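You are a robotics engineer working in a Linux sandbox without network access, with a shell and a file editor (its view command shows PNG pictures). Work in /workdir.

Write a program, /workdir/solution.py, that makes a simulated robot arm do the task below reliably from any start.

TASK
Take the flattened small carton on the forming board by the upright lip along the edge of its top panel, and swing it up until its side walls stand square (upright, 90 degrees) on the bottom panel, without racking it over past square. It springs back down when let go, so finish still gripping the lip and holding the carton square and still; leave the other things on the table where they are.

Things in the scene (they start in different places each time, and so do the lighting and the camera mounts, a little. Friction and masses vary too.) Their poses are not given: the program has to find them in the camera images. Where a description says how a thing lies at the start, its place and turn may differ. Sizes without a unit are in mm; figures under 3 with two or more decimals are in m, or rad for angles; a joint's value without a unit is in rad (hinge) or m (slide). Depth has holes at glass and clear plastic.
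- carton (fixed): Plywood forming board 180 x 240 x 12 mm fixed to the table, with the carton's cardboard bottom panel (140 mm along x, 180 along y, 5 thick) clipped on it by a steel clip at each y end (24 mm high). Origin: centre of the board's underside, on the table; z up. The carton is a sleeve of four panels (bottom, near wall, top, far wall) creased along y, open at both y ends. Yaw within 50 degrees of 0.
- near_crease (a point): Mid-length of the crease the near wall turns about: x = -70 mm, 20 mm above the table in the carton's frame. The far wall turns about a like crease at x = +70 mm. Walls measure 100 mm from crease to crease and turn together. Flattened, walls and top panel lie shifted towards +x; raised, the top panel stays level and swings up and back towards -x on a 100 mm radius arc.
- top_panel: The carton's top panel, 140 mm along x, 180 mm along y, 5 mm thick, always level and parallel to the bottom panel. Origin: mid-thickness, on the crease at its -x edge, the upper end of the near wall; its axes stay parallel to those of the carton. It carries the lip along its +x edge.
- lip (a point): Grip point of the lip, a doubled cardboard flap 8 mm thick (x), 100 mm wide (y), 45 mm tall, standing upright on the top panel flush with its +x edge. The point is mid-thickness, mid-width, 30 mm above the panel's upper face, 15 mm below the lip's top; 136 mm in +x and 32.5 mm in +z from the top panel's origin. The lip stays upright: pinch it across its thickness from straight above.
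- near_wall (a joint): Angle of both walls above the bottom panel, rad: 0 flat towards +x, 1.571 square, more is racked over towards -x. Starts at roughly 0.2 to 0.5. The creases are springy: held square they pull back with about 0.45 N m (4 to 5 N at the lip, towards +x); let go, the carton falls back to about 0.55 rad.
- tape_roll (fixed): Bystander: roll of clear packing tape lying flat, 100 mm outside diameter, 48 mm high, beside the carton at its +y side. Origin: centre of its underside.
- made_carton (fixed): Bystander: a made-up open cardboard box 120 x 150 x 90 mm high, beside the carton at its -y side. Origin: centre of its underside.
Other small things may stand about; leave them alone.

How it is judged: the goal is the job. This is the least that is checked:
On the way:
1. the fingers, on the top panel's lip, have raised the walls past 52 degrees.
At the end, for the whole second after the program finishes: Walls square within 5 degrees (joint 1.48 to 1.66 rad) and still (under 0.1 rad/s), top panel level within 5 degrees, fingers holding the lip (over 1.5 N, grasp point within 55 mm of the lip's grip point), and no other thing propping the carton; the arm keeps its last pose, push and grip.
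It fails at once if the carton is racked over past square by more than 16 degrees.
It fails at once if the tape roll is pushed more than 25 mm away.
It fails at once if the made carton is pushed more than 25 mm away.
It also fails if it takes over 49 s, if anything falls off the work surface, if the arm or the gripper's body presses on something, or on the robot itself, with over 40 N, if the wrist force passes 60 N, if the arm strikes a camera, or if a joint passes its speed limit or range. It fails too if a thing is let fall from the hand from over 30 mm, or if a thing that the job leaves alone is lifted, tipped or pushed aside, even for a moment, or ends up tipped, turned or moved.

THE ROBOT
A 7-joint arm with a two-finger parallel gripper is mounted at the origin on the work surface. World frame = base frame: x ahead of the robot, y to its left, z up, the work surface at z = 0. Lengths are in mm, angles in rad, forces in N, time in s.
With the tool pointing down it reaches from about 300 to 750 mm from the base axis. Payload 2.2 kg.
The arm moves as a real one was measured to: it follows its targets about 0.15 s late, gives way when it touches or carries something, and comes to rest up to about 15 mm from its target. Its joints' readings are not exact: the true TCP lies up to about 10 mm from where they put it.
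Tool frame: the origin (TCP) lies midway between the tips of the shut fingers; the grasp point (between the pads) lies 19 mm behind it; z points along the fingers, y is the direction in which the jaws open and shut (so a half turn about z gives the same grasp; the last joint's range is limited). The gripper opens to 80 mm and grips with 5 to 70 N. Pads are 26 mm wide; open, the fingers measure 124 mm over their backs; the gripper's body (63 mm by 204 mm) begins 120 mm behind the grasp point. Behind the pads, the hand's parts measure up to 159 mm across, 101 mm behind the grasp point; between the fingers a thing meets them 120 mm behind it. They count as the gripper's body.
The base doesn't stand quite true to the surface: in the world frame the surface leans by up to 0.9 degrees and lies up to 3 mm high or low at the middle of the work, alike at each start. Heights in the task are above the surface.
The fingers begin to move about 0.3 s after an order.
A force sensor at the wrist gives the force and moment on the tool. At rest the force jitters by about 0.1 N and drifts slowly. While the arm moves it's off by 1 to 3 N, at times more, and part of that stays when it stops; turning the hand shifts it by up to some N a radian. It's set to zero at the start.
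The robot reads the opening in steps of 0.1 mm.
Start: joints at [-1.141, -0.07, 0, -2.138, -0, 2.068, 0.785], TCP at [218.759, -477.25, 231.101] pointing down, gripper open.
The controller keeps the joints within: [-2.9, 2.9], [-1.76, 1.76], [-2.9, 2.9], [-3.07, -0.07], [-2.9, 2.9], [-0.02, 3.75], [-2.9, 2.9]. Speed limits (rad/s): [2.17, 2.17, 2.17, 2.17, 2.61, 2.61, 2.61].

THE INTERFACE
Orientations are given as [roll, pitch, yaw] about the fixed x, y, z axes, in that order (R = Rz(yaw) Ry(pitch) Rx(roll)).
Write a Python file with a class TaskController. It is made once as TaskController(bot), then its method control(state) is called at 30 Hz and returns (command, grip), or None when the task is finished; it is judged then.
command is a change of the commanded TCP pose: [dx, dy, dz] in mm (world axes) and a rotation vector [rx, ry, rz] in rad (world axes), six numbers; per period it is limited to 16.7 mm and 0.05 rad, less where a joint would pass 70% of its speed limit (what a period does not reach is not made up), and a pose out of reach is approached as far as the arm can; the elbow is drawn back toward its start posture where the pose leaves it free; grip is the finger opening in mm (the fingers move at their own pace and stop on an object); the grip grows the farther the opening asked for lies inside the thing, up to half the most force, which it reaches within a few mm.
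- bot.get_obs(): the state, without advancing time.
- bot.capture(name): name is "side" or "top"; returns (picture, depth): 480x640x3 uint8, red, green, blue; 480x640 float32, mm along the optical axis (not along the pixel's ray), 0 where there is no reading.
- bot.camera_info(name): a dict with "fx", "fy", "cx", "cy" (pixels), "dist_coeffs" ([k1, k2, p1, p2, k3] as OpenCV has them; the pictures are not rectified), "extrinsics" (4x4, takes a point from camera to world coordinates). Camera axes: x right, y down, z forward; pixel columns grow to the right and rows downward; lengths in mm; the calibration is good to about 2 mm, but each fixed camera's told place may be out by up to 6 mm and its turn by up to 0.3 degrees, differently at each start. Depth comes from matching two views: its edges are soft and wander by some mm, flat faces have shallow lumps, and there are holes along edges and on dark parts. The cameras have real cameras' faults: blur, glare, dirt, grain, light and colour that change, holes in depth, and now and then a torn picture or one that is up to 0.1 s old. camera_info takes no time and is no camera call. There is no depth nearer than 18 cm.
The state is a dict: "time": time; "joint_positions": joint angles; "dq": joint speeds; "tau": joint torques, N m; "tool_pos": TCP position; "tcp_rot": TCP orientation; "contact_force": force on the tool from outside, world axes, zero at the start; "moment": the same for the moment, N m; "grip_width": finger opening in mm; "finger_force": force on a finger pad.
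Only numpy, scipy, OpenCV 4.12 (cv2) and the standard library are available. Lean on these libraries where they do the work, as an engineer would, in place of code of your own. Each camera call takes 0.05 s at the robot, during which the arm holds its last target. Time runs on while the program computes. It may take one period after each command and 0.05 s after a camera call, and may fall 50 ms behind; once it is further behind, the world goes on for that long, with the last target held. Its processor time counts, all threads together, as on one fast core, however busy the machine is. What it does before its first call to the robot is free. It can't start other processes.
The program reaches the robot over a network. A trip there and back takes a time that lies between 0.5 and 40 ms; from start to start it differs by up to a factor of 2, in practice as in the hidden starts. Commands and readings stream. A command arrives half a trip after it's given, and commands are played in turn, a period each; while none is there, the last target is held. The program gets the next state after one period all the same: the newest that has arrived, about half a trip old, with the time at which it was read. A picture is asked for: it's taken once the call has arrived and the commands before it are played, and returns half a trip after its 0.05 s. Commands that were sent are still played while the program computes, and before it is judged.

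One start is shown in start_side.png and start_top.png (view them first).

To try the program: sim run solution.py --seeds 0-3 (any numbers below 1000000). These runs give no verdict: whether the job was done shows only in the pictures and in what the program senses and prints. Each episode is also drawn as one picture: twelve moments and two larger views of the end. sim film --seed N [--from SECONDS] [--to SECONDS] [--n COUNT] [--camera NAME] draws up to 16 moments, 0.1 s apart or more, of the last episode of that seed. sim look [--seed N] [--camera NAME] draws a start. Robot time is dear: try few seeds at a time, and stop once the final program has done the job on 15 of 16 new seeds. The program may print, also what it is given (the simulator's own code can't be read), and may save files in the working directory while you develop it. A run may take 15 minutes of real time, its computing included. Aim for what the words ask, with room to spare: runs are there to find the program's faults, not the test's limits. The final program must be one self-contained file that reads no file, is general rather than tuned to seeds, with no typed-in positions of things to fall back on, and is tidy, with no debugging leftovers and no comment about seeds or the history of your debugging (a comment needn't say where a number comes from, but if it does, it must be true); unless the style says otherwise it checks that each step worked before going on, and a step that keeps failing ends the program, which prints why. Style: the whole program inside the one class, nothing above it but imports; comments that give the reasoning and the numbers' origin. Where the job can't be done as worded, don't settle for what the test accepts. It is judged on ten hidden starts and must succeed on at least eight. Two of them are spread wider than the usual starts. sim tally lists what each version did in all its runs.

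View /workdir/start_side.png

View /workdir/start_top.png

```bash
cd /workdir; ls -la; sim --help; sim run --help; sim look --help; nproc
```

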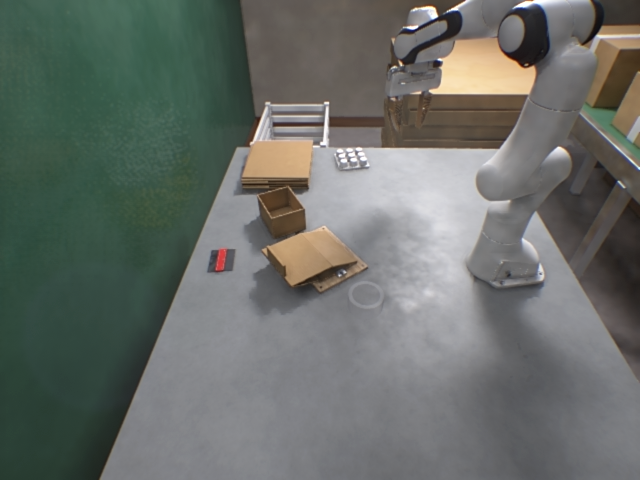

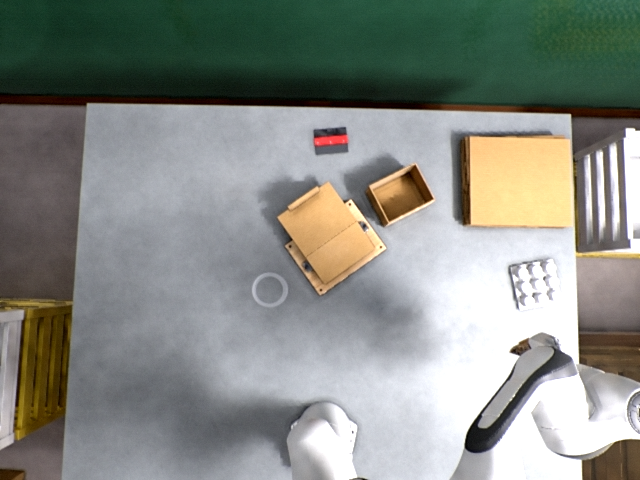

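```text
total 688
drwxr-xr-x  3 agent agent   4096 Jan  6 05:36 .
drwxr-xr-x 23 root  root    4096 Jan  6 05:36 ..
drwxr-xr-x  2 agent agent   4096 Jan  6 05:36 pics
-rw-r--r--  1 agent agent 296810 Jan  1  1970 start_side.png
-rw-r--r--  1 agent agent 391115 Jan  1  1970 start_top.png
usage: sim [-h] {run,look,film,tally} ...

positional arguments:
  {run,look,film,tally}

options:
  -h, --help            show this help message and exit
usage: sim run [-h] [--seeds SEEDS] [--film] program

positional arguments:
  program

options:
  -h, --help     show this help message and exit
  --seeds SEEDS
  --film
usage: sim look [-h] [--seed SEED] [--camera CAMERA]

options:
  -h, --help       show this help message and exit
  --seed SEED
  --camera CAMERA
4
```

```bash
cd /workdir; mkdir -p data; cat > cap.py <<'E'
import numpy as np, pickle, time, os
class TaskController:
    def __init__(s, bot):
        s.bot=bot
    def control(s, st):
        d={'st':st}
        for n in ('top','side'):
            d[n]=[s.bot.capture(n) for _ in range(5)]
            d[n+'_info']=s.bot.camera_info(n)
        k=len(os.listdir('/workdir/data'))
        pickle.dump(d,open('/workdir/data/d%d_%d.pkl'%(k,time.time_ns()%100000),'wb'))
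        print(st, d['top_info'], d['side_info'], s.bot.get_obs()['time'])
        return None
E
sim run cap.py --seeds 0-5; ls data pics
```

```text
seed 0: ran (1.9 s)
  peaks (forces smoothed over 0.04 s; joint_speed as a share of its limit): {'wrist_N': 0.06, 'joint_speed': 0.0}
  printed:
    {'time': 0.0, 'joint_positions': array([-1.14101340e+00, -6.68617045e-02,  2.58759447e-05, -2.13775098e+00,
           -1.72014787e-07,  2.06797192e+00,  7.85025322e-01]), 'dq': array([-1.40961823e-03, -8.48699727e-04, -1.11189868e-03, -1.48223507e-04,
            8.03575442e-04,  2.01606670e-03,  5.14844724e-06]), 'tau': array([-2.96939466e-01, -2.89125187e+01, -2.99707584e-01,  2.30253340e+01,
            5.49679824e-01,  2.44624304e+00, -1.40897350e-02]), 'tool_pos': array([ 218.69301321, -477.09039186,  229.51666764]), 'tcp_rot': array([ 3.14159070e+00,  2.91734902e-03, -1.14101283e+00]), 'contact_force': array([0., 0., 0.]), 'moment': array([-0.00146942, -0.00095048, -0.00221025]), 'finger_force': 0.0, 'grip_width': 80.514} {'fx': 434.88, 'fy': 434.32, 'cx': 322.87, 'cy': 239.47, 'dist_coeffs': array([-5.412e-02,  6.110e-02, -9.800e-04, -9.000e-05, -2.060e-02]), 'extrinsics': array([[-7.41646344e-03, -9.94104915e-01,  1.08168453e-01,
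             3.98983926e+02],
           [-9.99933852e-01,  6.42165998e-03, -9.54223784e-03,
             1.02893213e+01],
           [ 8.79136451e-03, -1.08232068e-01, -9.94086783e-01,
             1.25149724e+03],
           [ 0.00000000e+00,  0.00000000e+00,  0.00000000e+00,
             1.00000000e+00]])} {'fx': 390.11, 'fy': 389.63, 'cx': 318.37, 'cy': 241.48, 'dist_coeffs': array([-5.351e-02,  6.217e-02,  3.000e-05,  8.800e-04, -2.040e-02]), 'extrinsics': array([[-9.95874279e-01, -6.06547526e-02,  6.74938600e-02,
             4.46154528e+02],
           [-9.06749363e-02,  6.36204662e-01, -7.66173404e-01,
             8.76914143e+02],
           [ 3.53214982e-03, -7.69132387e-01, -6.39079725e-01,
             8.45516350e+02],
           [ 0.00000000e+00,  0.00000000e+00,  0.00000000e+00,
             1.00000000e+00]])} 0.6
seed 1: ran (1.89 s)
  peaks (forces smoothed over 0.04 s; joint_speed as a share of its limit): {'wrist_N': 0.06, 'joint_speed': 0.0}
  printed:
    {'time': 0.0, 'joint_positions': array([-1.14099707e+00, -6.68467392e-02,  3.10283268e-06, -2.13776723e+00,
            4.44090339e-06,  2.06801511e+00,  7.84993045e-01]), 'dq': array([-0.00121256, -0.00034823,  0.00145915,  0.00101758,  0.00097273,
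            0.00099316,  0.00039123]), 'tau': array([-2.88826924e-01, -2.88521537e+01, -2.70687921e-01,  2.30971918e+01,
            6.03452211e-01,  2.46942743e+00, -1.50348887e-02]), 'tool_pos': array([ 218.69318775, -477.09587232,  229.50503922]), 'tcp_rot': array([-3.14158894e+00,  2.90537595e-03, -1.14098914e+00]), 'contact_force': array([0., 0., 0.]), 'moment': array([ 0.00218109, -0.00499024,  0.00147641]), 'finger_force': 0.0, 'grip_width': 80.514} {'fx': 434.88, 'fy': 434.32, 'cx': 322.87, 'cy': 239.47, 'dist_coeffs': array([-5.412e-02,  6.110e-02, -9.800e-04, -9.000e-05, -2.060e-02]), 'extrinsics': array([[-2.00985032e-02, -9.92848683e-01,  1.17675584e-01,
             3.81204029e+02],
           [-9.99791004e-01,  1.95182222e-02, -6.08164838e-03,
             2.10052135e+01],
           [ 3.74133839e-03, -1.17773222e-01, -9.93033469e-01,
             1.27225254e+03],
           [ 0.00000000e+00,  0.00000000e+00,  0.00000000e+00,
             1.00000000e+00]])} {'fx': 390.11, 'fy': 389.63, 'cx': 318.37, 'cy': 241.48, 'dist_coeffs': array([-5.351e-02,  6.217e-02,  3.000e-05,  8.800e-04, -2.040e-02]), 'extrinsics': array([[-9.97820392e-01, -1.57901405e-02,  6.40713384e-02,
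             4.45533044e+02],
           [-5.91204263e-02,  6.45221715e-01, -7.61704480e-01,
             8.91341543e+02],
           [-2.93127981e-02, -7.63832187e-01, -6.44748904e-01,
             8.59829210e+02],
           [ 0.00000000e+00,  0.00000000e+00,  0.00000000e+00,
             1.00000000e+00]])} 0.5917
seed 2: ran (1.91 s)
  peaks (forces smoothed over 0.04 s; joint_speed as a share of its limit): {'wrist_N': 0.06, 'joint_speed': 0.0}
  printed:
    {'time': 0.0, 'joint_positions': array([-1.14097509e+00, -6.68461802e-02,  1.36053863e-05, -2.13775250e+00,
           -1.33253360e-05,  2.06802822e+00,  7.85003928e-01]), 'dq': array([ 7.78036245e-04,  1.89442283e-04,  8.11751369e-04, -1.13066579e-03,
            8.06377739e-04,  3.05555189e-04, -2.53359936e-05]), 'tau': array([ -0.29802847, -28.90756191,  -0.36090821,  23.0246756 ,
             0.56621746,   2.45033992,  -0.07938404]), 'tool_pos': array([ 218.70913951, -477.0998768 ,  229.51271689]), 'tcp_rot': array([ 3.14158004e+00,  2.87810259e-03, -1.14095909e+00]), 'contact_force': array([0., 0., 0.]), 'moment': array([ 0.0005493 ,  0.00286574, -0.00156079]), 'finger_force': 0.0, 'grip_width': 80.514} {'fx': 434.88, 'fy': 434.32, 'cx': 322.87, 'cy': 239.47, 'dist_coeffs': array([-5.412e-02,  6.110e-02, -9.800e-04, -9.000e-05, -2.060e-02]), 'extrinsics': array([[ 1.41712610e-02, -9.93474218e-01,  1.13173113e-01,
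             3.92563659e+02],
           [-9.99347824e-01, -1.78319991e-02, -3.13997949e-02,
             3.79970353e+01],
           [ 3.32129895e-02, -1.12654329e-01, -9.93079000e-01,
             1.27759483e+03],
           [ 0.00000000e+00,  0.00000000e+00,  0.00000000e+00,
             1.00000000e+00]])} {'fx': 390.11, 'fy': 389.63, 'cx': 318.37, 'cy': 241.48, 'dist_coeffs': array([-5.351e-02,  6.217e-02,  3.000e-05,  8.800e-04, -2.040e-02]), 'extrinsics': array([[-9.95056065e-01, -5.61704353e-02,  8.19042657e-02,
             4.41522000e+02],
           [-9.87869127e-02,  6.44707884e-01, -7.58019057e-01,
             8.95421687e+02],
           [-1.02260654e-02, -7.62362530e-01, -6.47069394e-01,
             8.81507715e+02],
           [ 0.00000000e+00,  0.00000000e+00,  0.00000000e+00,
             1.00000000e+00]])} 0.6083
seed 3: ran (1.9 s)
  peaks (forces smoothed over 0.04 s; joint_speed as a share of its limit): {'wrist_N': 0.06, 'joint_speed': 0.0}
  printed:
    {'time': 0.0, 'joint_positions': array([-1.14099093e+00, -6.68491184e-02, -2.70454521e-06, -2.13775435e+00,
            2.64188451e-05,  2.06800651e+00,  7.85009077e-01]), 'dq': array([ 7.46079759e-05,  4.55407052e-04, -2.61780432e-04, -8.16902233e-04,
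            1.53492479e-04, -8.49693699e-04, -2.01073314e-04]), 'tau': array([-2.36742251e-01, -2.88817840e+01, -3.29392298e-01,  2.29695471e+01,
            5.64648083e-01,  2.48537729e+00, -2.43645235e-03]), 'tool_pos': array([ 218.69929385, -477.09639572,  229.51150819]), 'tcp_rot': array([-3.14156932e+00,  2.89872548e-03, -1.14101531e+00]), 'contact_force': array([0., 0., 0.]), 'moment': array([-0.00145161, -0.002018  , -0.00308588]), 'finger_force': 0.0, 'grip_width': 80.514} {'fx': 434.88, 'fy': 434.32, 'cx': 322.87, 'cy': 239.47, 'dist_coeffs': array([-5.412e-02,  6.110e-02, -9.800e-04, -9.000e-05, -2.060e-02]), 'extrinsics': array([[ 2.34454609e-02, -9.96278955e-01,  8.29370491e-02,
             4.05579581e+02],
           [-9.99724227e-01, -2.32538968e-02,  3.27510174e-03,
             2.12060039e+01],
           [-1.33430536e-03, -8.29909636e-02, -9.96549407e-01,
             1.27879090e+03],
           [ 0.00000000e+00,  0.00000000e+00,  0.00000000e+00,
             1.00000000e+00]])} {'fx': 390.11, 'fy': 389.63, 'cx': 318.37, 'cy': 241.48, 'dist_coeffs': array([-5.351e-02,  6.217e-02,  3.000e-05,  8.800e-04, -2.040e-02]), 'extrinsics': array([[-9.96248834e-01, -4.90715121e-02,  7.12758546e-02,
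             4.25694680e+02],
           [-8.63712114e-02,  6.14490930e-01, -7.84181682e-01,
             9.00771780e+02],
           [-5.31738521e-03, -7.87396269e-01, -6.16424238e-01,
             8.45780371e+02],
           [ 0.00000000e+00,  0.00000000e+00,  0.00000000e+00,
             1.00000000e+00]])} 0.6
seed 4: ran (1.88 s)
  peaks (forces smoothed over 0.04 s; joint_speed as a share of its limit): {'wrist_N': 0.06, 'joint_speed': 0.0}
  printed:
    {'time': 0.0, 'joint_positions': array([-1.14099322e+00, -6.68460517e-02,  8.99417893e-06, -2.13774126e+00,
            7.84725583e-06,  2.06800540e+00,  7.84973641e-01]), 'dq': array([-0.00045165, -0.00088902, -0.00061451,  0.0001696 ,  0.00067034,
           -0.00029969, -0.00020457]), 'tau': array([ -0.27636544, -28.95641561,  -0.35145163,  23.03574584,
             0.53718729,   2.52980923,  -0.09400746]), 'tool_pos': array([ 218.70180744, -477.10062299,  229.51587224]), 'tcp_rot': array([-3.14158629e+00,  2.88981118e-03, -1.14096164e+00]), 'contact_force': array([0., 0., 0.]), 'moment': array([ 0.00573176, -0.00411679,  0.00615526]), 'finger_force': 0.0, 'grip_width': 80.514} {'fx': 434.88, 'fy': 434.32, 'cx': 322.87, 'cy': 239.47, 'dist_coeffs': array([-5.412e-02,  6.110e-02, -9.800e-04, -9.000e-05, -2.060e-02]), 'extrinsics': array([[ 1.21538843e-02, -9.92610857e-01,  1.20730978e-01,
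             3.82215031e+02],
           [-9.99896869e-01, -1.11407866e-02,  9.06283632e-03,
             7.92589892e+00],
           [-7.65083167e-03, -1.20828675e-01, -9.92643892e-01,
             1.27574470e+03],
           [ 0.00000000e+00,  0.00000000e+00,  0.00000000e+00,
             1.00000000e+00]])} {'fx': 390.11, 'fy': 389.63, 'cx': 318.37, 'cy': 241.48, 'dist_coeffs': array([-5.351e-02,  6.217e-02,  3.000e-05,  8.800e-04, -2.040e-02]), 'extrinsics': array([[-9.99236412e-01, -1.94246122e-02,  3.39009957e-02,
             4.60973193e+02],
           [-3.83599198e-02,  6.52580287e-01, -7.56747967e-01,
             8.64299461e+02],
           [-7.42358576e-03, -7.57470562e-01, -6.52827111e-01,
             8.74761284e+02],
           [ 0.00000000e+00,  0.00000000e+00,  0.00000000e+00,
             1.00000000e+00]])} 0.5833
seed 5: ran (1.92 s)
  peaks (forces smoothed over 0.04 s; joint_speed as a share of its limit): {'wrist_N': 0.06, 'joint_speed': 0.0}
  printed:
    {'time': 0.0, 'joint_positions': array([-1.14098970e+00, -6.68633667e-02,  4.74812382e-06, -2.13777926e+00,
            1.09493279e-05,  2.06798488e+00,  7.84968695e-01]), 'dq': array([-0.000723  , -0.00148514,  0.00041395, -0.00016923,  0.0007475 ,
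           -0.00172938, -0.00098589]), 'tau': array([-2.51187345e-01, -2.89710772e+01, -2.96126142e-01,  2.29417614e+01,
            5.26294280e-01,  2.43534837e+00,  1.05443142e-02]), 'tool_pos': array([ 218.69350623, -477.08161   ,  229.50555682]), 'tcp_rot': array([-3.14158327e+00,  2.93101061e-03, -1.14095888e+00]), 'contact_force': array([0., 0., 0.]), 'moment': array([-0.0004844 ,  0.00129658,  0.00207844]), 'finger_force': 0.0, 'grip_width': 80.514} {'fx': 434.88, 'fy': 434.32, 'cx': 322.87, 'cy': 239.47, 'dist_coeffs': array([-5.412e-02,  6.110e-02, -9.800e-04, -9.000e-05, -2.060e-02]), 'extrinsics': array([[-1.64517985e-02, -9.94508591e-01,  1.03353767e-01,
             3.91274074e+02],
           [-9.99577353e-01,  1.38811397e-02, -2.55426832e-02,
             3.27872018e+01],
           [ 2.39677498e-02, -1.03730308e-01, -9.94316635e-01,
             1.26336442e+03],
           [ 0.00000000e+00,  0.00000000e+00,  0.00000000e+00,
             1.00000000e+00]])} {'fx': 390.11, 'fy': 389.63, 'cx': 318.37, 'cy': 241.48, 'dist_coeffs': array([-5.351e-02,  6.217e-02,  3.000e-05,  8.800e-04, -2.040e-02]), 'extrinsics': array([[-9.97028147e-01, -1.77483248e-02,  7.49657942e-02,
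             4.28488154e+02],
           [-6.92000975e-02,  6.33976107e-01, -7.70250376e-01,
             8.88067193e+02],
           [-3.38558685e-02, -7.73148946e-01, -6.33320209e-01,
             8.65074041e+02],
           [ 0.00000000e+00,  0.00000000e+00,  0.00000000e+00,
             1.00000000e+00]])} 0.6167
6 run
data:
d0_3605.pkl
d1_5823.pkl
d2_4121.pkl
d3_32244.pkl
d4_45537.pkl
d5_37590.pkl

pics:
```

```bash
cd /workdir; cat > viz.py <<'E'
import numpy as np, pickle, glob, cv2
def cloud(dep,info):
    K=np.array([[info['fx'],0,info['cx']],[0,info['fy'],info['cy']],[0,0,1]])
    u,v=np.meshgrid(np.arange(640.),np.arange(480.))
    r=cv2.undistortPoints(np.stack([u,v],-1).reshape(-1,1,2),K,info['dist_coeffs']).reshape(480,640,2)
    P=np.dstack([r*dep[...,None],dep]); E=info['extrinsics']
    return P@E[:3,:3].T+E[:3,3]
if __name__=='__main__':
  for cam,sl in (('top',np.s_[110:330,200:460]),('side',np.s_[150:370,180:440])):
    rows=[]
    for f in sorted(glob.glob('data/d*.pkl')):
        d=pickle.load(open(f,'rb'))
        im=d[cam][0][0]; dep=np.median([x[1] for x in d[cam]],0)
        P=cloud(dep,d[cam+'_info'])
        h=cv2.applyColorMap(np.clip((P[...,2]+10)*2,0,255).astype(np.uint8),cv2.COLORMAP_TURBO); h[dep==0]=0
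        rows.append(cv2.resize(np.hstack([im[sl][...,::-1],h[sl]]),None,fx=2,fy=2,interpolation=cv2.INTER_NEAREST))
    cv2.imwrite(cam+'.png',np.vstack([np.hstack(rows[i:i+2]) for i in (0,2,4)]))
E
python3 viz.py; python3 -c "import matplotlib"
```

View /workdir/top.png

View /workdir/side.png

```text
Traceback (most recent call last):
  File "<string>", line 1, in <module>
    import matplotlib
ModuleNotFoundError: No module named 'matplotlib'
```

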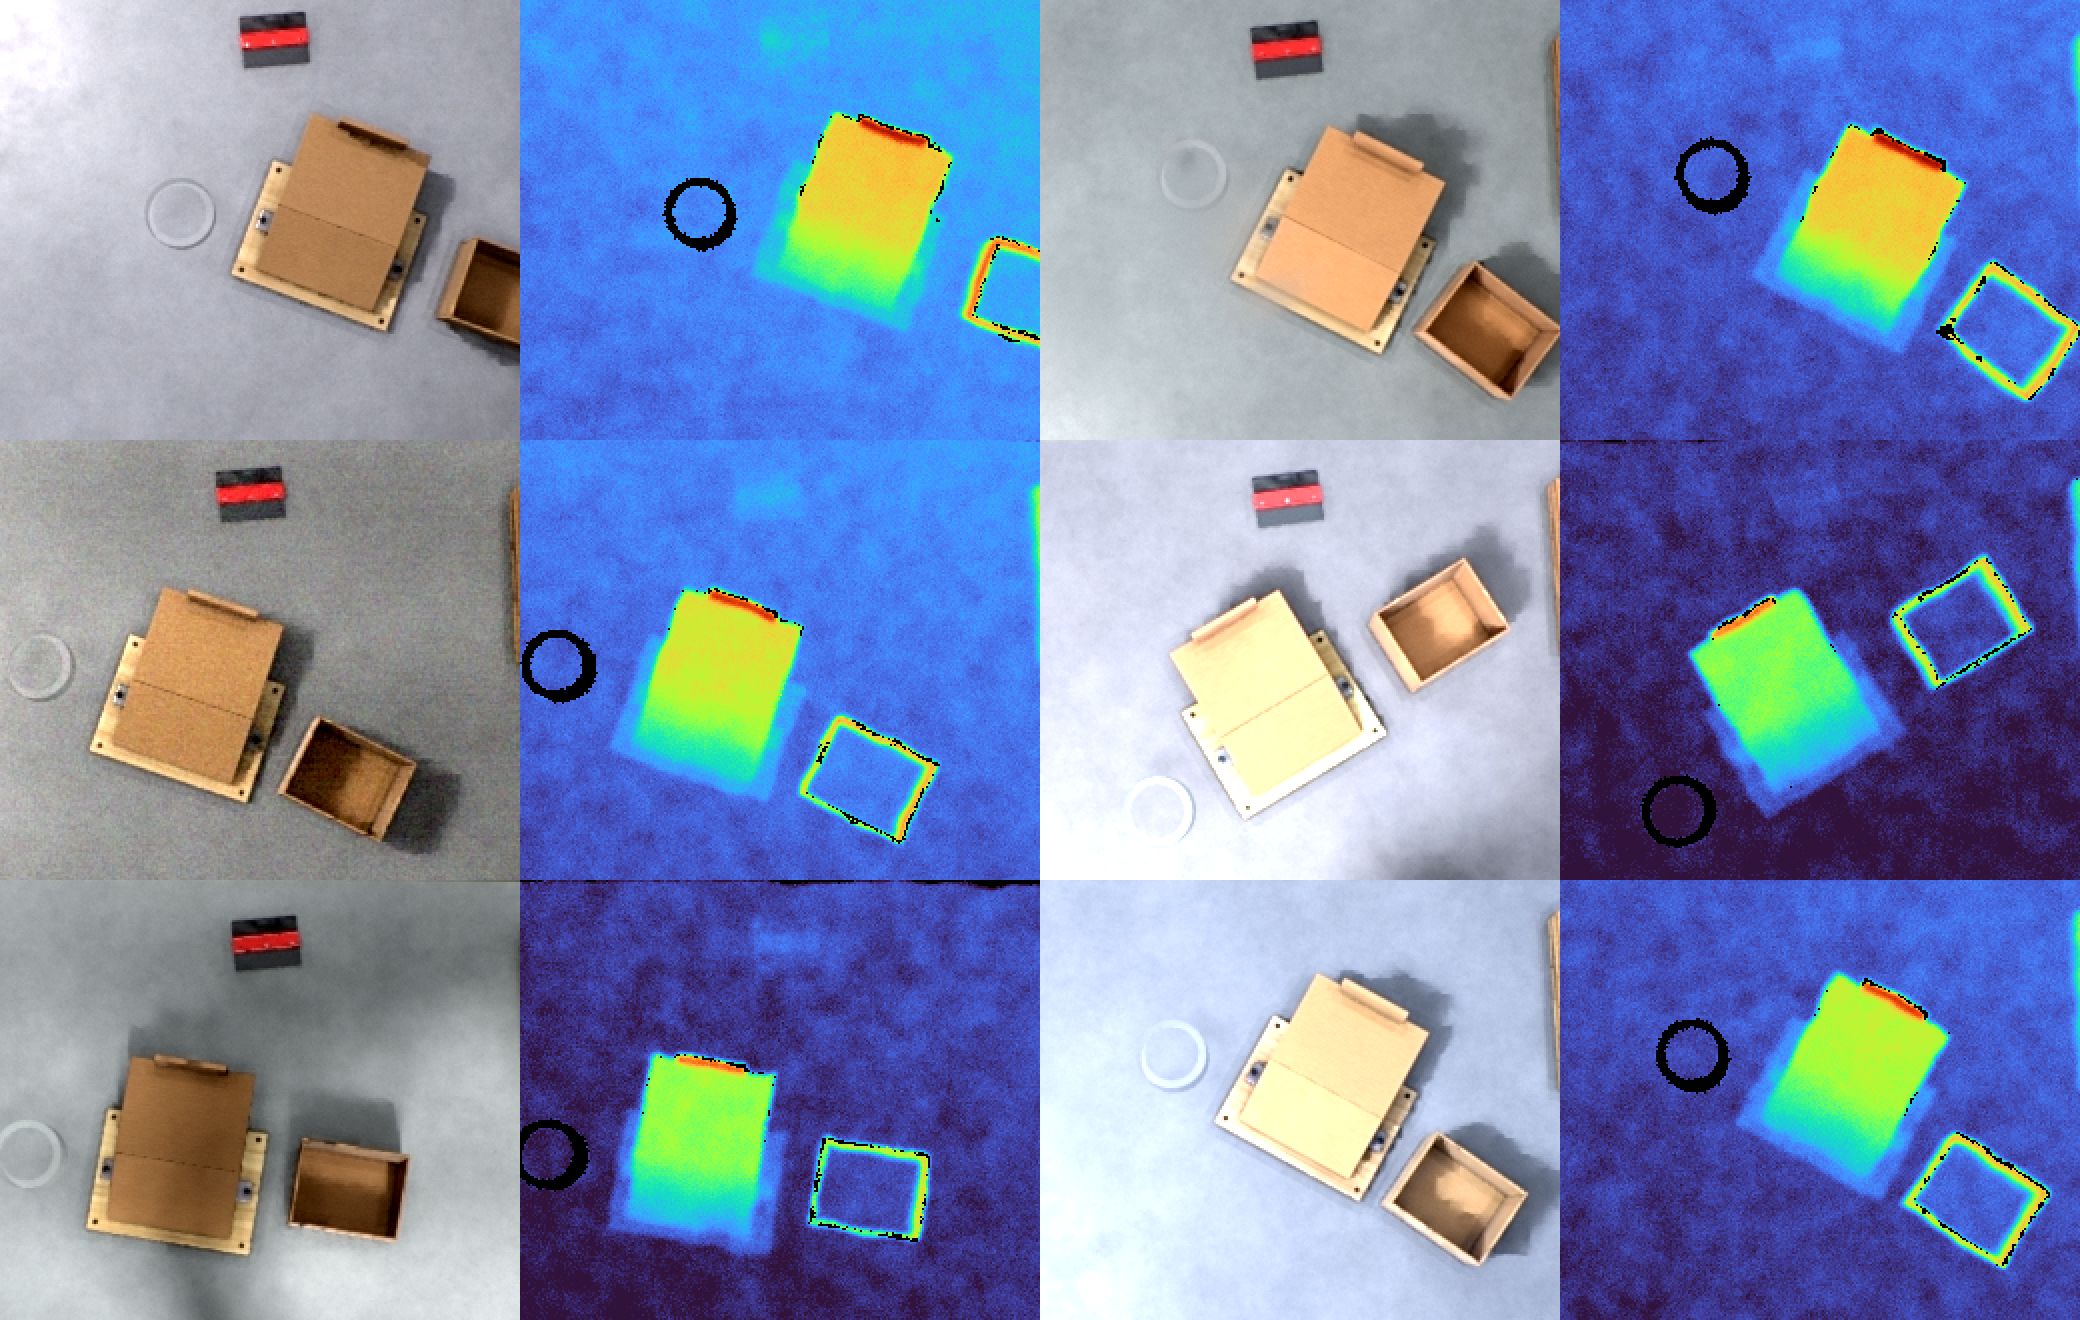

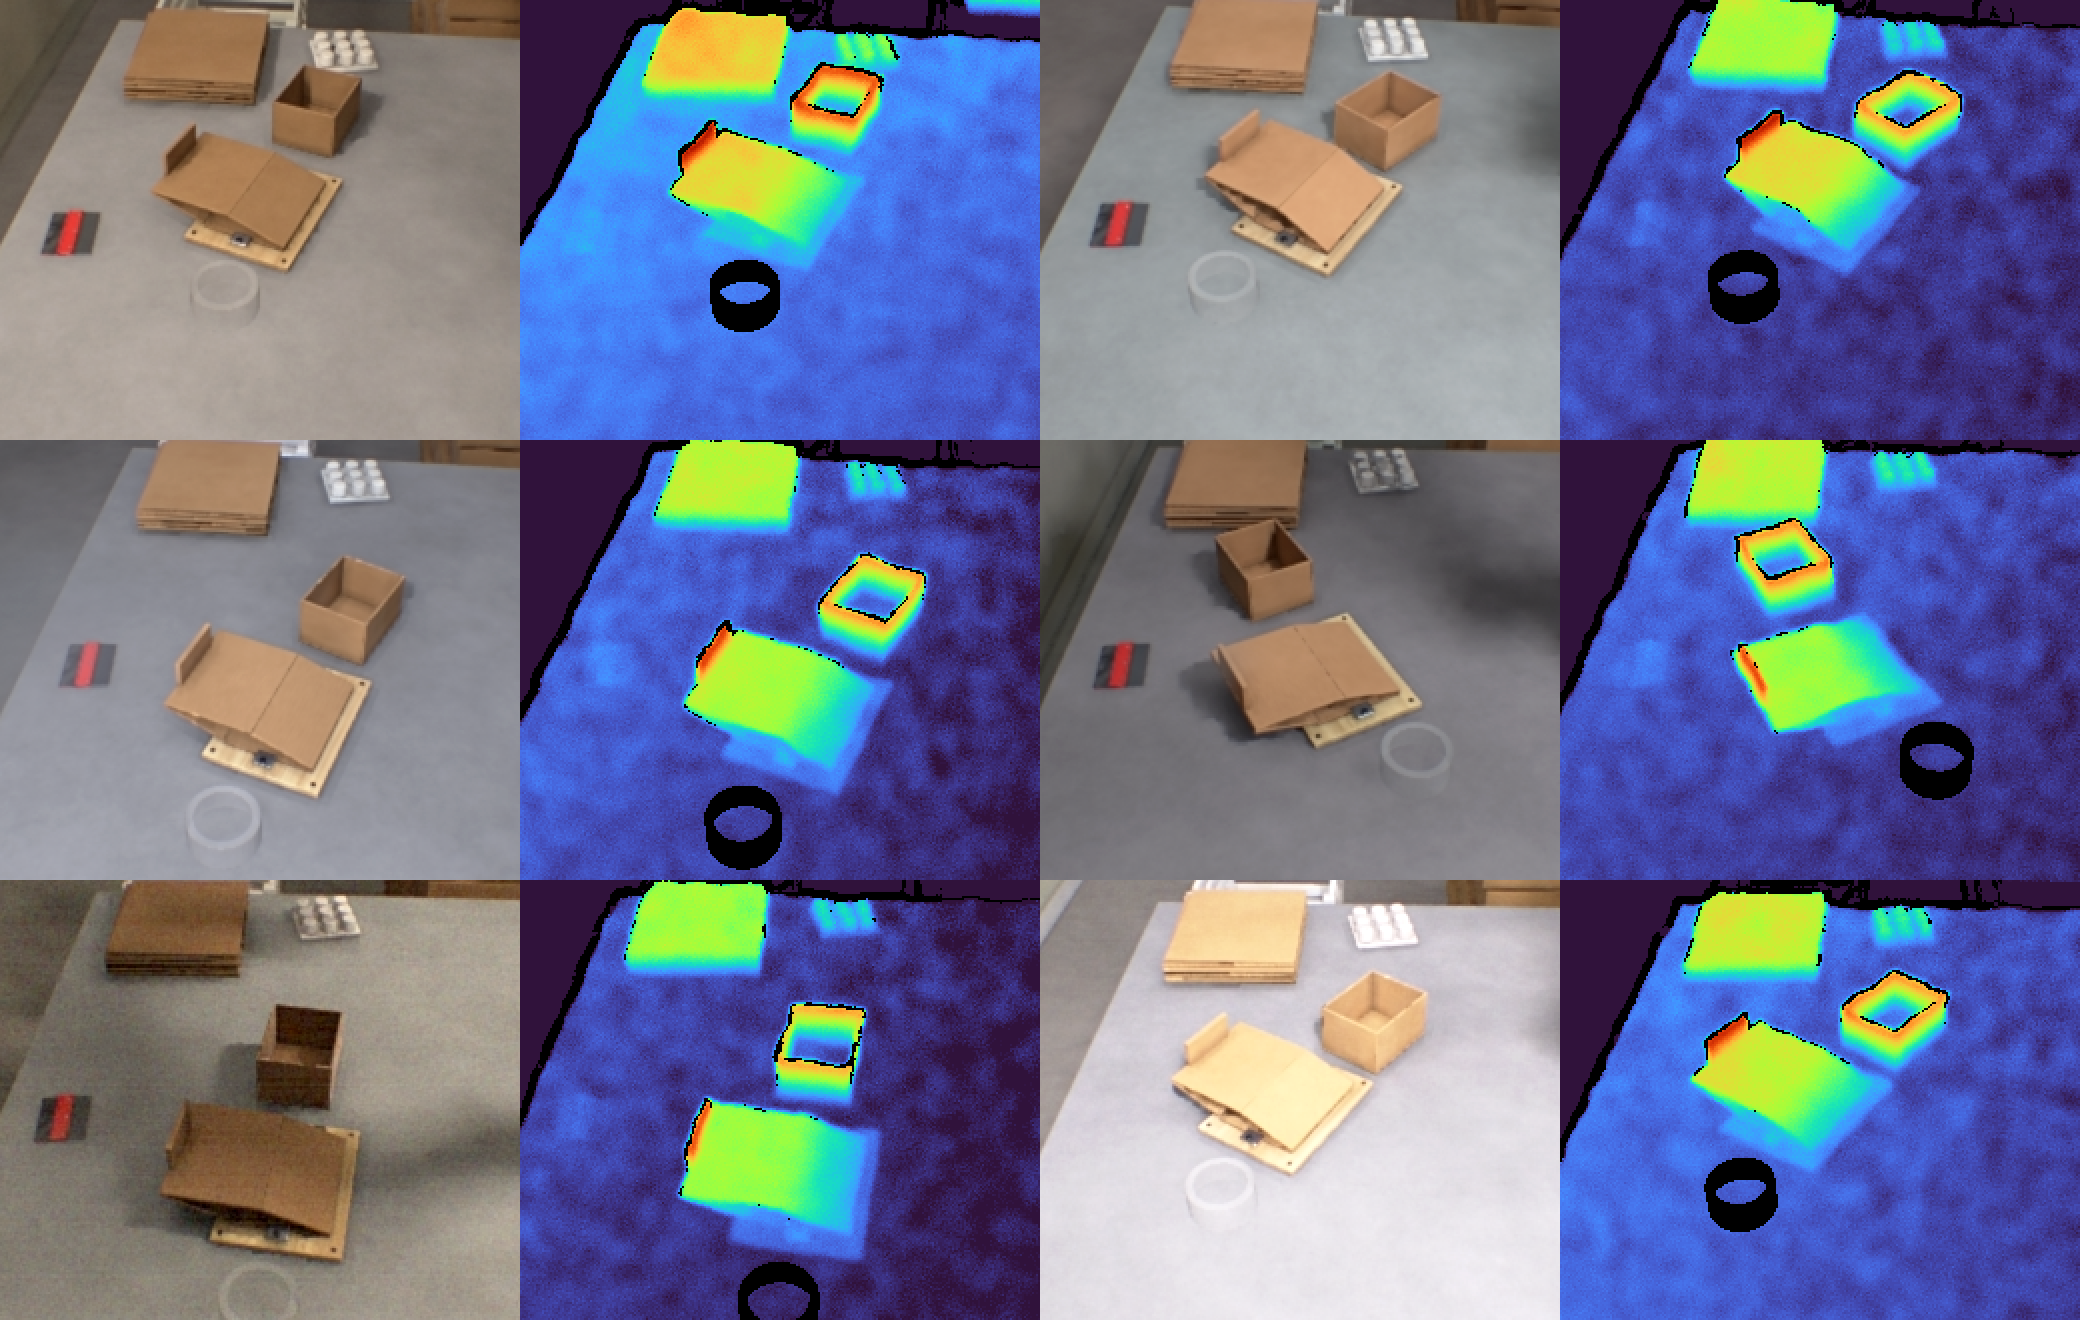

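```bash
cd /workdir; cat > t1.py <<'E'
from viz import *
np.set_printoptions(precision=2,suppress=True)
for f in sorted(glob.glob('data/d*.pkl')):
    d=pickle.load(open(f,'rb'))
    for cam in('top','side'):
      out=[]
      for k in range(5):
        dep=d[cam][k][1]
        P=cloud(dep,d[cam+'_info']); m=(dep>0)&(P[...,0]>250)&(P[...,0]<800)&(abs(P[...,1])<400)&(abs(P[...,2])<30)
        Q=P[m]; A=np.c_[(Q[:,0]-500)/1000,Q[:,1]/1000,np.ones(len(Q))]; w=abs(Q[:,2]-np.median(Q[:,2]))<10
        for i in range(4):
            c=np.linalg.lstsq(A[w],Q[w,2],rcond=None)[0]; r=Q[:,2]-A@c; w=abs(r)<6
        out.append(c[2])
      print(f,cam,c,r[w].std().round(2),np.array(out), np.std((d[cam][0][1]-d[cam][1][1])[m&(d[cam][0][1]>0)&(d[cam][1][1]>0)]))
E
python3 t1.py
```

```text
data/d0_3605.pkl top [ 14.58 -11.14  12.43] 2.78 [12.37 12.36 12.29 12.4  12.43] 4.3544354
data/d0_3605.pkl side [ 14.47 -12.18   8.81] 2.24 [8.63 8.56 8.65 8.65 8.81] 3.7151685
data/d1_5823.pkl top [12.98 -6.19  1.92] 2.75 [1.9  1.89 1.84 1.87 1.92] 4.341341
data/d1_5823.pkl side [ 9.19 -4.99 -2.38] 2.19 [-2.34 -2.26 -2.27 -2.4  -2.38] 3.73618
data/d2_4121.pkl top [16.04 -5.77  6.  ] 2.8 [6.13 5.94 5.98 6.1  6.  ] 4.404871
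data/d2_4121.pkl side [17.68 -5.13 -1.63] 2.34 [-1.77 -1.57 -1.55 -1.64 -1.63] 4.143629
data/d3_32244.pkl top [12.49 -2.08 -7.29] 2.83 [-7.31 -7.17 -7.2  -7.16 -7.29] 4.616733
data/d3_32244.pkl side [ 9.24 -9.26 -0.57] 2.29 [-0.51 -0.64 -0.7  -0.54 -0.57] 3.952824
data/d4_45537.pkl top [10.63 -7.34 -5.1 ] 2.8 [-5.12 -5.17 -5.17 -5.12 -5.1 ] 4.5705914
data/d4_45537.pkl side [ 9.9 -4.4 -4.7] 2.22 [-4.81 -4.76 -4.78 -4.86 -4.7 ] 4.1120486
data/d5_37590.pkl top [13.52 -7.66 -0.89] 2.78 [-1.02 -0.92 -0.95 -0.96 -0.89] 4.4093976
data/d5_37590.pkl side [15.03 -4.66  2.71] 2.34 [2.7  2.74 2.59 2.89 2.71] 3.8528903
```

```bash
cd /workdir; cat > solution.py <<'E'
import cv2
import numpy as np
from scipy.optimize import least_squares
from scipy.spatial.transform import Rotation


class TaskController:
    """Squares the carton: find it in depth, pinch its lip, carry the lip along the walls' arc.

    Units are mm, rad, N and s. A carton pose is (x, y, yaw, wall angle) on the table.
    """

    # Carton geometry, from the task description.
    WALL = 100.0                        # crease to crease: the radius of the lip's arc
    CREASE_X, CREASE_Z = 70.0, 20.0     # the lower creases lie at -x and +x, at this height
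    LIP_X, LIP_Z = 136.0, 32.5          # grip point, from the near wall's upper crease
    LIP_THICKNESS = 8.0
    SQUARE = np.pi / 2

    # The arm, from its description.
    DT = 1 / 30
    LAG = 0.15                          # it follows its targets this late
    PAD_TO_TIP = 19.0                   # the grasp point lies this far behind the TCP
    WORK_MIDDLE = np.array([525.0, 0.0, 0.0])   # straight ahead, midway in the 300-750 reach

    class Failure(Exception):
        """A step that did not work; the text says why."""

    def __init__(self, bot):
        self.bot = bot
        self.cameras = {name: self.camera_model(name) for name in ("top", "side")}

    # ------------------------------------------------------------------ carton model

    def carton_boxes(self, angle):
        """The carton as boxes in its own frame: (centre, half sizes, tilt about y)."""
        dx, dz = self.WALL * np.cos(angle), self.WALL * np.sin(angle)
        cx, cz = self.CREASE_X, self.CREASE_Z
        return [((0, 0, 6), (90, 120, 6), 0),                               # board
                ((0, 0, 14.5), (70, 90, 2.5), 0),                           # bottom panel
                ((dx / 2 - cx, 0, cz + dz / 2), (50, 90, 2.5), angle),      # near wall
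                ((dx / 2 + cx, 0, cz + dz / 2), (50, 90, 2.5), angle),      # far wall
                ((dx, 0, cz + dz), (70, 90, 2.5), 0),                       # top panel
                ((dx - cx + self.LIP_X, 0, cz + dz + 25), (4, 50, 22.5), 0)]    # lip

    def cast(self, pose, origins, rays):
        """How far each ray (3 x N, table frame) runs until it meets the carton or the table."""
        to_carton = Rotation.from_euler("z", -pose[2]).as_matrix()
        origins = to_carton @ (origins - np.array([[pose[0]], [pose[1]], [0.0]]))
        rays = to_carton @ rays
        reach = -origins[2] / rays[2]
        for centre, half, tilt in self.carton_boxes(pose[3]):
            to_box = Rotation.from_euler("y", tilt).as_matrix()
            inverse = 1 / (to_box @ rays + 1e-12)
            middle = to_box @ (np.reshape(centre, (3, 1)) - origins) * inverse
            spread = np.reshape(half, (3, 1)) * np.abs(inverse)
            enter, leave = (middle - spread).max(0), (middle + spread).min(0)
            reach = np.where((enter < leave) & (enter < reach), enter, reach)
        return reach

    # ------------------------------------------------------------------ seeing

    def camera_model(self, name):
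        """A camera's place and, per pixel, its ray per mm of depth, in the world frame."""
        info = self.bot.camera_info(name)
        matrix = np.array([[info["fx"], 0, info["cx"]], [0, info["fy"], info["cy"]], [0, 0, 1]])
        pixels = np.dstack(np.meshgrid(np.arange(640.0), np.arange(480.0))).reshape(-1, 1, 2)
        flat = cv2.undistortPoints(pixels, matrix, np.asarray(info["dist_coeffs"], float))
        rays = np.dstack([flat.reshape(480, 640, 2), np.ones((480, 640))])
        placing = np.asarray(info["extrinsics"], float)
        return {"origin": placing[:3, 3], "rays": rays @ placing[:3, :3].T}

    def depth(self, name, count):
        """Per-pixel median of some depth pictures (NaN in holes), against grain and torn frames."""
        stack = np.sort([self.bot.capture(name)[1] for _ in range(count)], axis=0)
        holes = (stack <= 0).sum(0)
        middle = np.minimum((holes + count) // 2, count - 1)
        median = np.take_along_axis(stack, middle[None], 0)[0]
        return np.where(holes <= count // 2, median, np.nan)

    def level(self, camera, depth):
        """The camera in the table's frame, with the depth scale and the table's lean it sees.

        The table's height at the middle of the work is known to 3 mm, better than depth gives it
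        from a metre away, so the depth is scaled to put the table there.
        """
        points = (camera["origin"] + camera["rays"] * depth[..., None])[::4, ::4].reshape(-1, 3)
        points = points - self.WORK_MIDDLE
        points = points[(np.abs(points) < (275, 450, 40)).all(1)]
        if len(points) < 500:
            raise self.Failure("the table is not seen in depth")
        terms = np.c_[points[:, :2], np.ones(len(points))]
        plane = np.array([0, 0, np.median(points[:, 2])])
        for band in (15, 10, 6, 6):
            near = np.abs(points[:, 2] - terms @ plane) < band
            plane = np.linalg.lstsq(terms[near], points[near, 2], rcond=None)[0]
        lean = np.array([plane[1], -plane[0], 0.0])
        flatten = Rotation.from_rotvec(-lean).as_matrix()
        origin = flatten @ (camera["origin"] - self.WORK_MIDDLE) + self.WORK_MIDDLE
        return {"origin": origin, "rays": camera["rays"] @ flatten.T, "lean": lean,
                "scale": origin[2] / (origin[2] - plane[2])}

    def search(self, view, depth):
        """Rough carton pose: the best match of its height profile in the table's height map."""
        cell, corner, shape, half = 6.0, np.array([100.0, -660.0]), (150, 220), 34
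        points = (view["origin"] + view["rays"] * (depth * view["scale"])[..., None]).reshape(-1, 3)
        points = points[np.abs(points[:, 2]) < 200]
        edges = [corner[i] + cell * (np.arange(shape[i] + 1) - 0.5) for i in (0, 1)]
        counts = np.histogram2d(points[:, 0], points[:, 1], edges)[0]
        sums = np.histogram2d(points[:, 0], points[:, 1], edges, weights=points[:, 2])[0]
        heights = np.clip(sums / np.maximum(counts, 1), 0, None).astype(np.float32)

        side = 2 * half + 1
        grid = cell * (np.indices((side, side)).reshape(2, -1) - half)
        origins = np.vstack([grid, np.full(side * side, 200.0)])
        down = np.tile([[0.0], [0.0], [-1.0]], side * side)
        best = (np.inf, None)
        for yaw in np.radians(np.arange(-66, 67, 6)):
            for angle in (0.2, 0.35, 0.5):
                model = (200 - self.cast((0, 0, yaw, angle), origins, down)).reshape(side, side)
                # A rim of bare table round the carton tells it from larger flat things.
                mask = cv2.dilate((model > 1).astype(np.float32), np.ones((5, 5)))
                cost = cv2.matchTemplate(heights, model.astype(np.float32), cv2.TM_SQDIFF, mask=mask)
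                cell_index = np.unravel_index(np.argmin(cost), cost.shape)
                mean_cost = cost[cell_index] / mask.sum()
                if mean_cost < best[0]:
                    best = (mean_cost, np.r_[corner + cell * (np.array(cell_index) + half), yaw, angle])
        return best[1]

    def comparer(self, view, depth, poses):
        """A function giving, for a pose, measured less modelled depth around the given poses."""
        origin = view["origin"][:, None]
        sparse = view["rays"][::8, ::8]
        rays = sparse.reshape(-1, 3).T
        covered = np.any([self.cast(pose, origin, rays) < -origin[2] / rays[2] - 1 for pose in poses], 0)
        if not covered.any():
            raise self.Failure("the carton is out of a camera's view")
        rows, columns = 8 * np.array(np.nonzero(covered.reshape(sparse.shape[:2])))
        window = np.s_[max(rows.min() - 12, 0):rows.max() + 13, max(columns.min() - 12, 0):columns.max() + 13]
        measured = depth[window] * view["scale"]
        rays = np.ascontiguousarray(view["rays"][window].reshape(-1, 3).T)

        def compare(pose):
            # The blur stands for the camera's soft depth edges.
            model = cv2.GaussianBlur(self.cast(pose, origin, rays).reshape(measured.shape), (0, 0), 1.2)
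            return measured - model, model * view["rays"][window][..., 2] + origin[2]
        compare.window = window
        return compare

    def refine(self, view, depth, pose):
        """The pose whose modelled depth fits best, and the share of the carton that agrees."""
        compare = self.comparer(view, depth, [pose])
        steps = np.array([1.5, 1.5, 0.015, 0.015])      # each moves an edge about half a pixel

        def misfit(trial):
            return np.nan_to_num(compare(trial)[0]).ravel()

        def slopes(trial):
            return np.stack([(misfit(trial + d) - misfit(trial - d)) / (2 * d.sum())
                             for d in np.diag(steps)], 1)

        for tolerance in (20.0, 8.0):
            pose = least_squares(misfit, pose, slopes, loss="cauchy", f_scale=tolerance,
                                 x_scale=steps, max_nfev=8, ftol=1e-4).x
        error, height = compare(pose)
        return pose, np.mean(np.abs(error[height > 20]) < 10)
E
cat > t2.py <<'E'
import sys,time
from viz import *
from solution import *
np.set_printoptions(precision=3,suppress=True)
class Bot:
    def __init__(s,d): s.d=d; s.i=0
    def camera_info(s,n): return s.d[n+'_info']
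    def capture(s,n): s.i+=1; return s.d[n][s.i%len(s.d[n])]
def overlay(c,view,im,pose,win,k=4):
    r=cv2.resize(view['rays'][win],None,fx=k,fy=k); D=c.cast(pose,view['origin'][:,None],r.reshape(-1,3).T).reshape(r.shape[:2])
    e=np.abs(cv2.Laplacian(D,cv2.CV_64F))>1.5
    o=cv2.resize(im[win][...,::-1].copy(),None,fx=k,fy=k,interpolation=cv2.INTER_CUBIC); o[e]=o[e]*0.5+np.array((127,0,0))
    return o
def pad(a,h=520,w=520):
    o=np.zeros((h,w,3),np.uint8); a=a[:h,:w]; o[:a.shape[0],:a.shape[1]]=a; return o
if __name__=='__main__':
  rows=[]
  for f in sorted(glob.glob('data/d*.pkl')):
    d=pickle.load(open(f,'rb')); c=TaskController(Bot(d)); p=None; row=[]
    for n in('top','side'):
        t=time.process_time()
        dep=c.depth(n,5); v=c.level(c.cameras[n],dep)
        if p is None: p=c.search(v,dep); print('search',p,time.process_time()-t)
        p,q=c.refine(v,dep,p); print(n,p,q,v['scale'],v['lean'],time.process_time()-t)
        cmp=c.comparer(v,dep,[p]); e=np.nan_to_num(cmp(p)[0])
        row+=[pad(overlay(c,v,d[n][0][0],p,cmp.window)),pad(cv2.resize(cv2.applyColorMap(np.clip(128+e*5,0,255).astype(np.uint8),cv2.COLORMAP_JET),None,fx=4,fy=4,interpolation=0))]
    rows.append(np.hstack(row))
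  cv2.imwrite('fit.png',np.vstack(rows[1:5]))
E
OMP_NUM_THREADS=1 OPENBLAS_NUM_THREADS=1 python3 t2.py
```

View /workdir/fit.png

```text
search [ 538.    -102.      -0.314    0.35 ] 0.312830049
top [535.579 -95.55   -0.331   0.339] 0.9681470695303968 1.0100152932376616 [-0.011 -0.014  0.   ] 0.4766653060000001
side [537.853 -97.837  -0.345   0.345] 0.932137030995106 1.0107434709868284 [-0.012 -0.014  0.   ] 0.1933731780000001
search [538.    -66.     -0.524   0.5  ] 0.27819639900000004
top [533.425 -69.923  -0.465   0.471] 0.9686090877558099 1.0017311010913328 [-0.006 -0.013  0.   ] 0.44792554400000006
side [525.763 -67.12   -0.474   0.459] 0.9199655765920827 0.9975261800069262 [-0.005 -0.009  0.   ] 0.1430356410000002
search [514.     84.     -0.314   0.35 ] 0.2494554299999998
top [509.409  83.226  -0.307   0.346] 0.974207811348563 1.0050049243835006 [-0.006 -0.016  0.   ] 0.38095310599999976
side [511.46   88.081  -0.305   0.345] 0.9595261599210266 0.9987304299078761 [-0.005 -0.017  0.   ] 0.14096454000000014
search [502.     18.      0.524   0.35 ] 0.26526497599999965
top [498.88   18.795   0.528   0.315] 0.9797297297297297 0.9944885202459242 [-0.002 -0.012  0.   ] 0.3618408009999996
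side [499.533   7.271   0.513   0.311] 0.9729647630619684 0.9995228151071471 [-0.009 -0.01   0.   ] 0.15859355900000027
search [478.    126.     -0.209   0.35 ] 0.2508565519999997
top [474.581 121.279  -0.152   0.339] 0.9780685587910063 0.9961118341555755 [-0.007 -0.01   0.   ] 0.37715057399999985
side [477.904 122.996  -0.149   0.342] 0.9688126531521497 0.994802178496124 [-0.004 -0.01   0.   ] 0.146838963
search [574.    -48.     -0.524   0.35 ] 0.24724473699999994
top [568.28  -43.09   -0.517   0.33 ] 0.9730845146240804 0.9994632171046367 [-0.007 -0.013  0.   ] 0.3790537220000001
side [571.327 -44.452  -0.522   0.347] 0.9421948356807511 1.003449825414164 [-0.004 -0.014  0.   ] 0.11784600099999931
```

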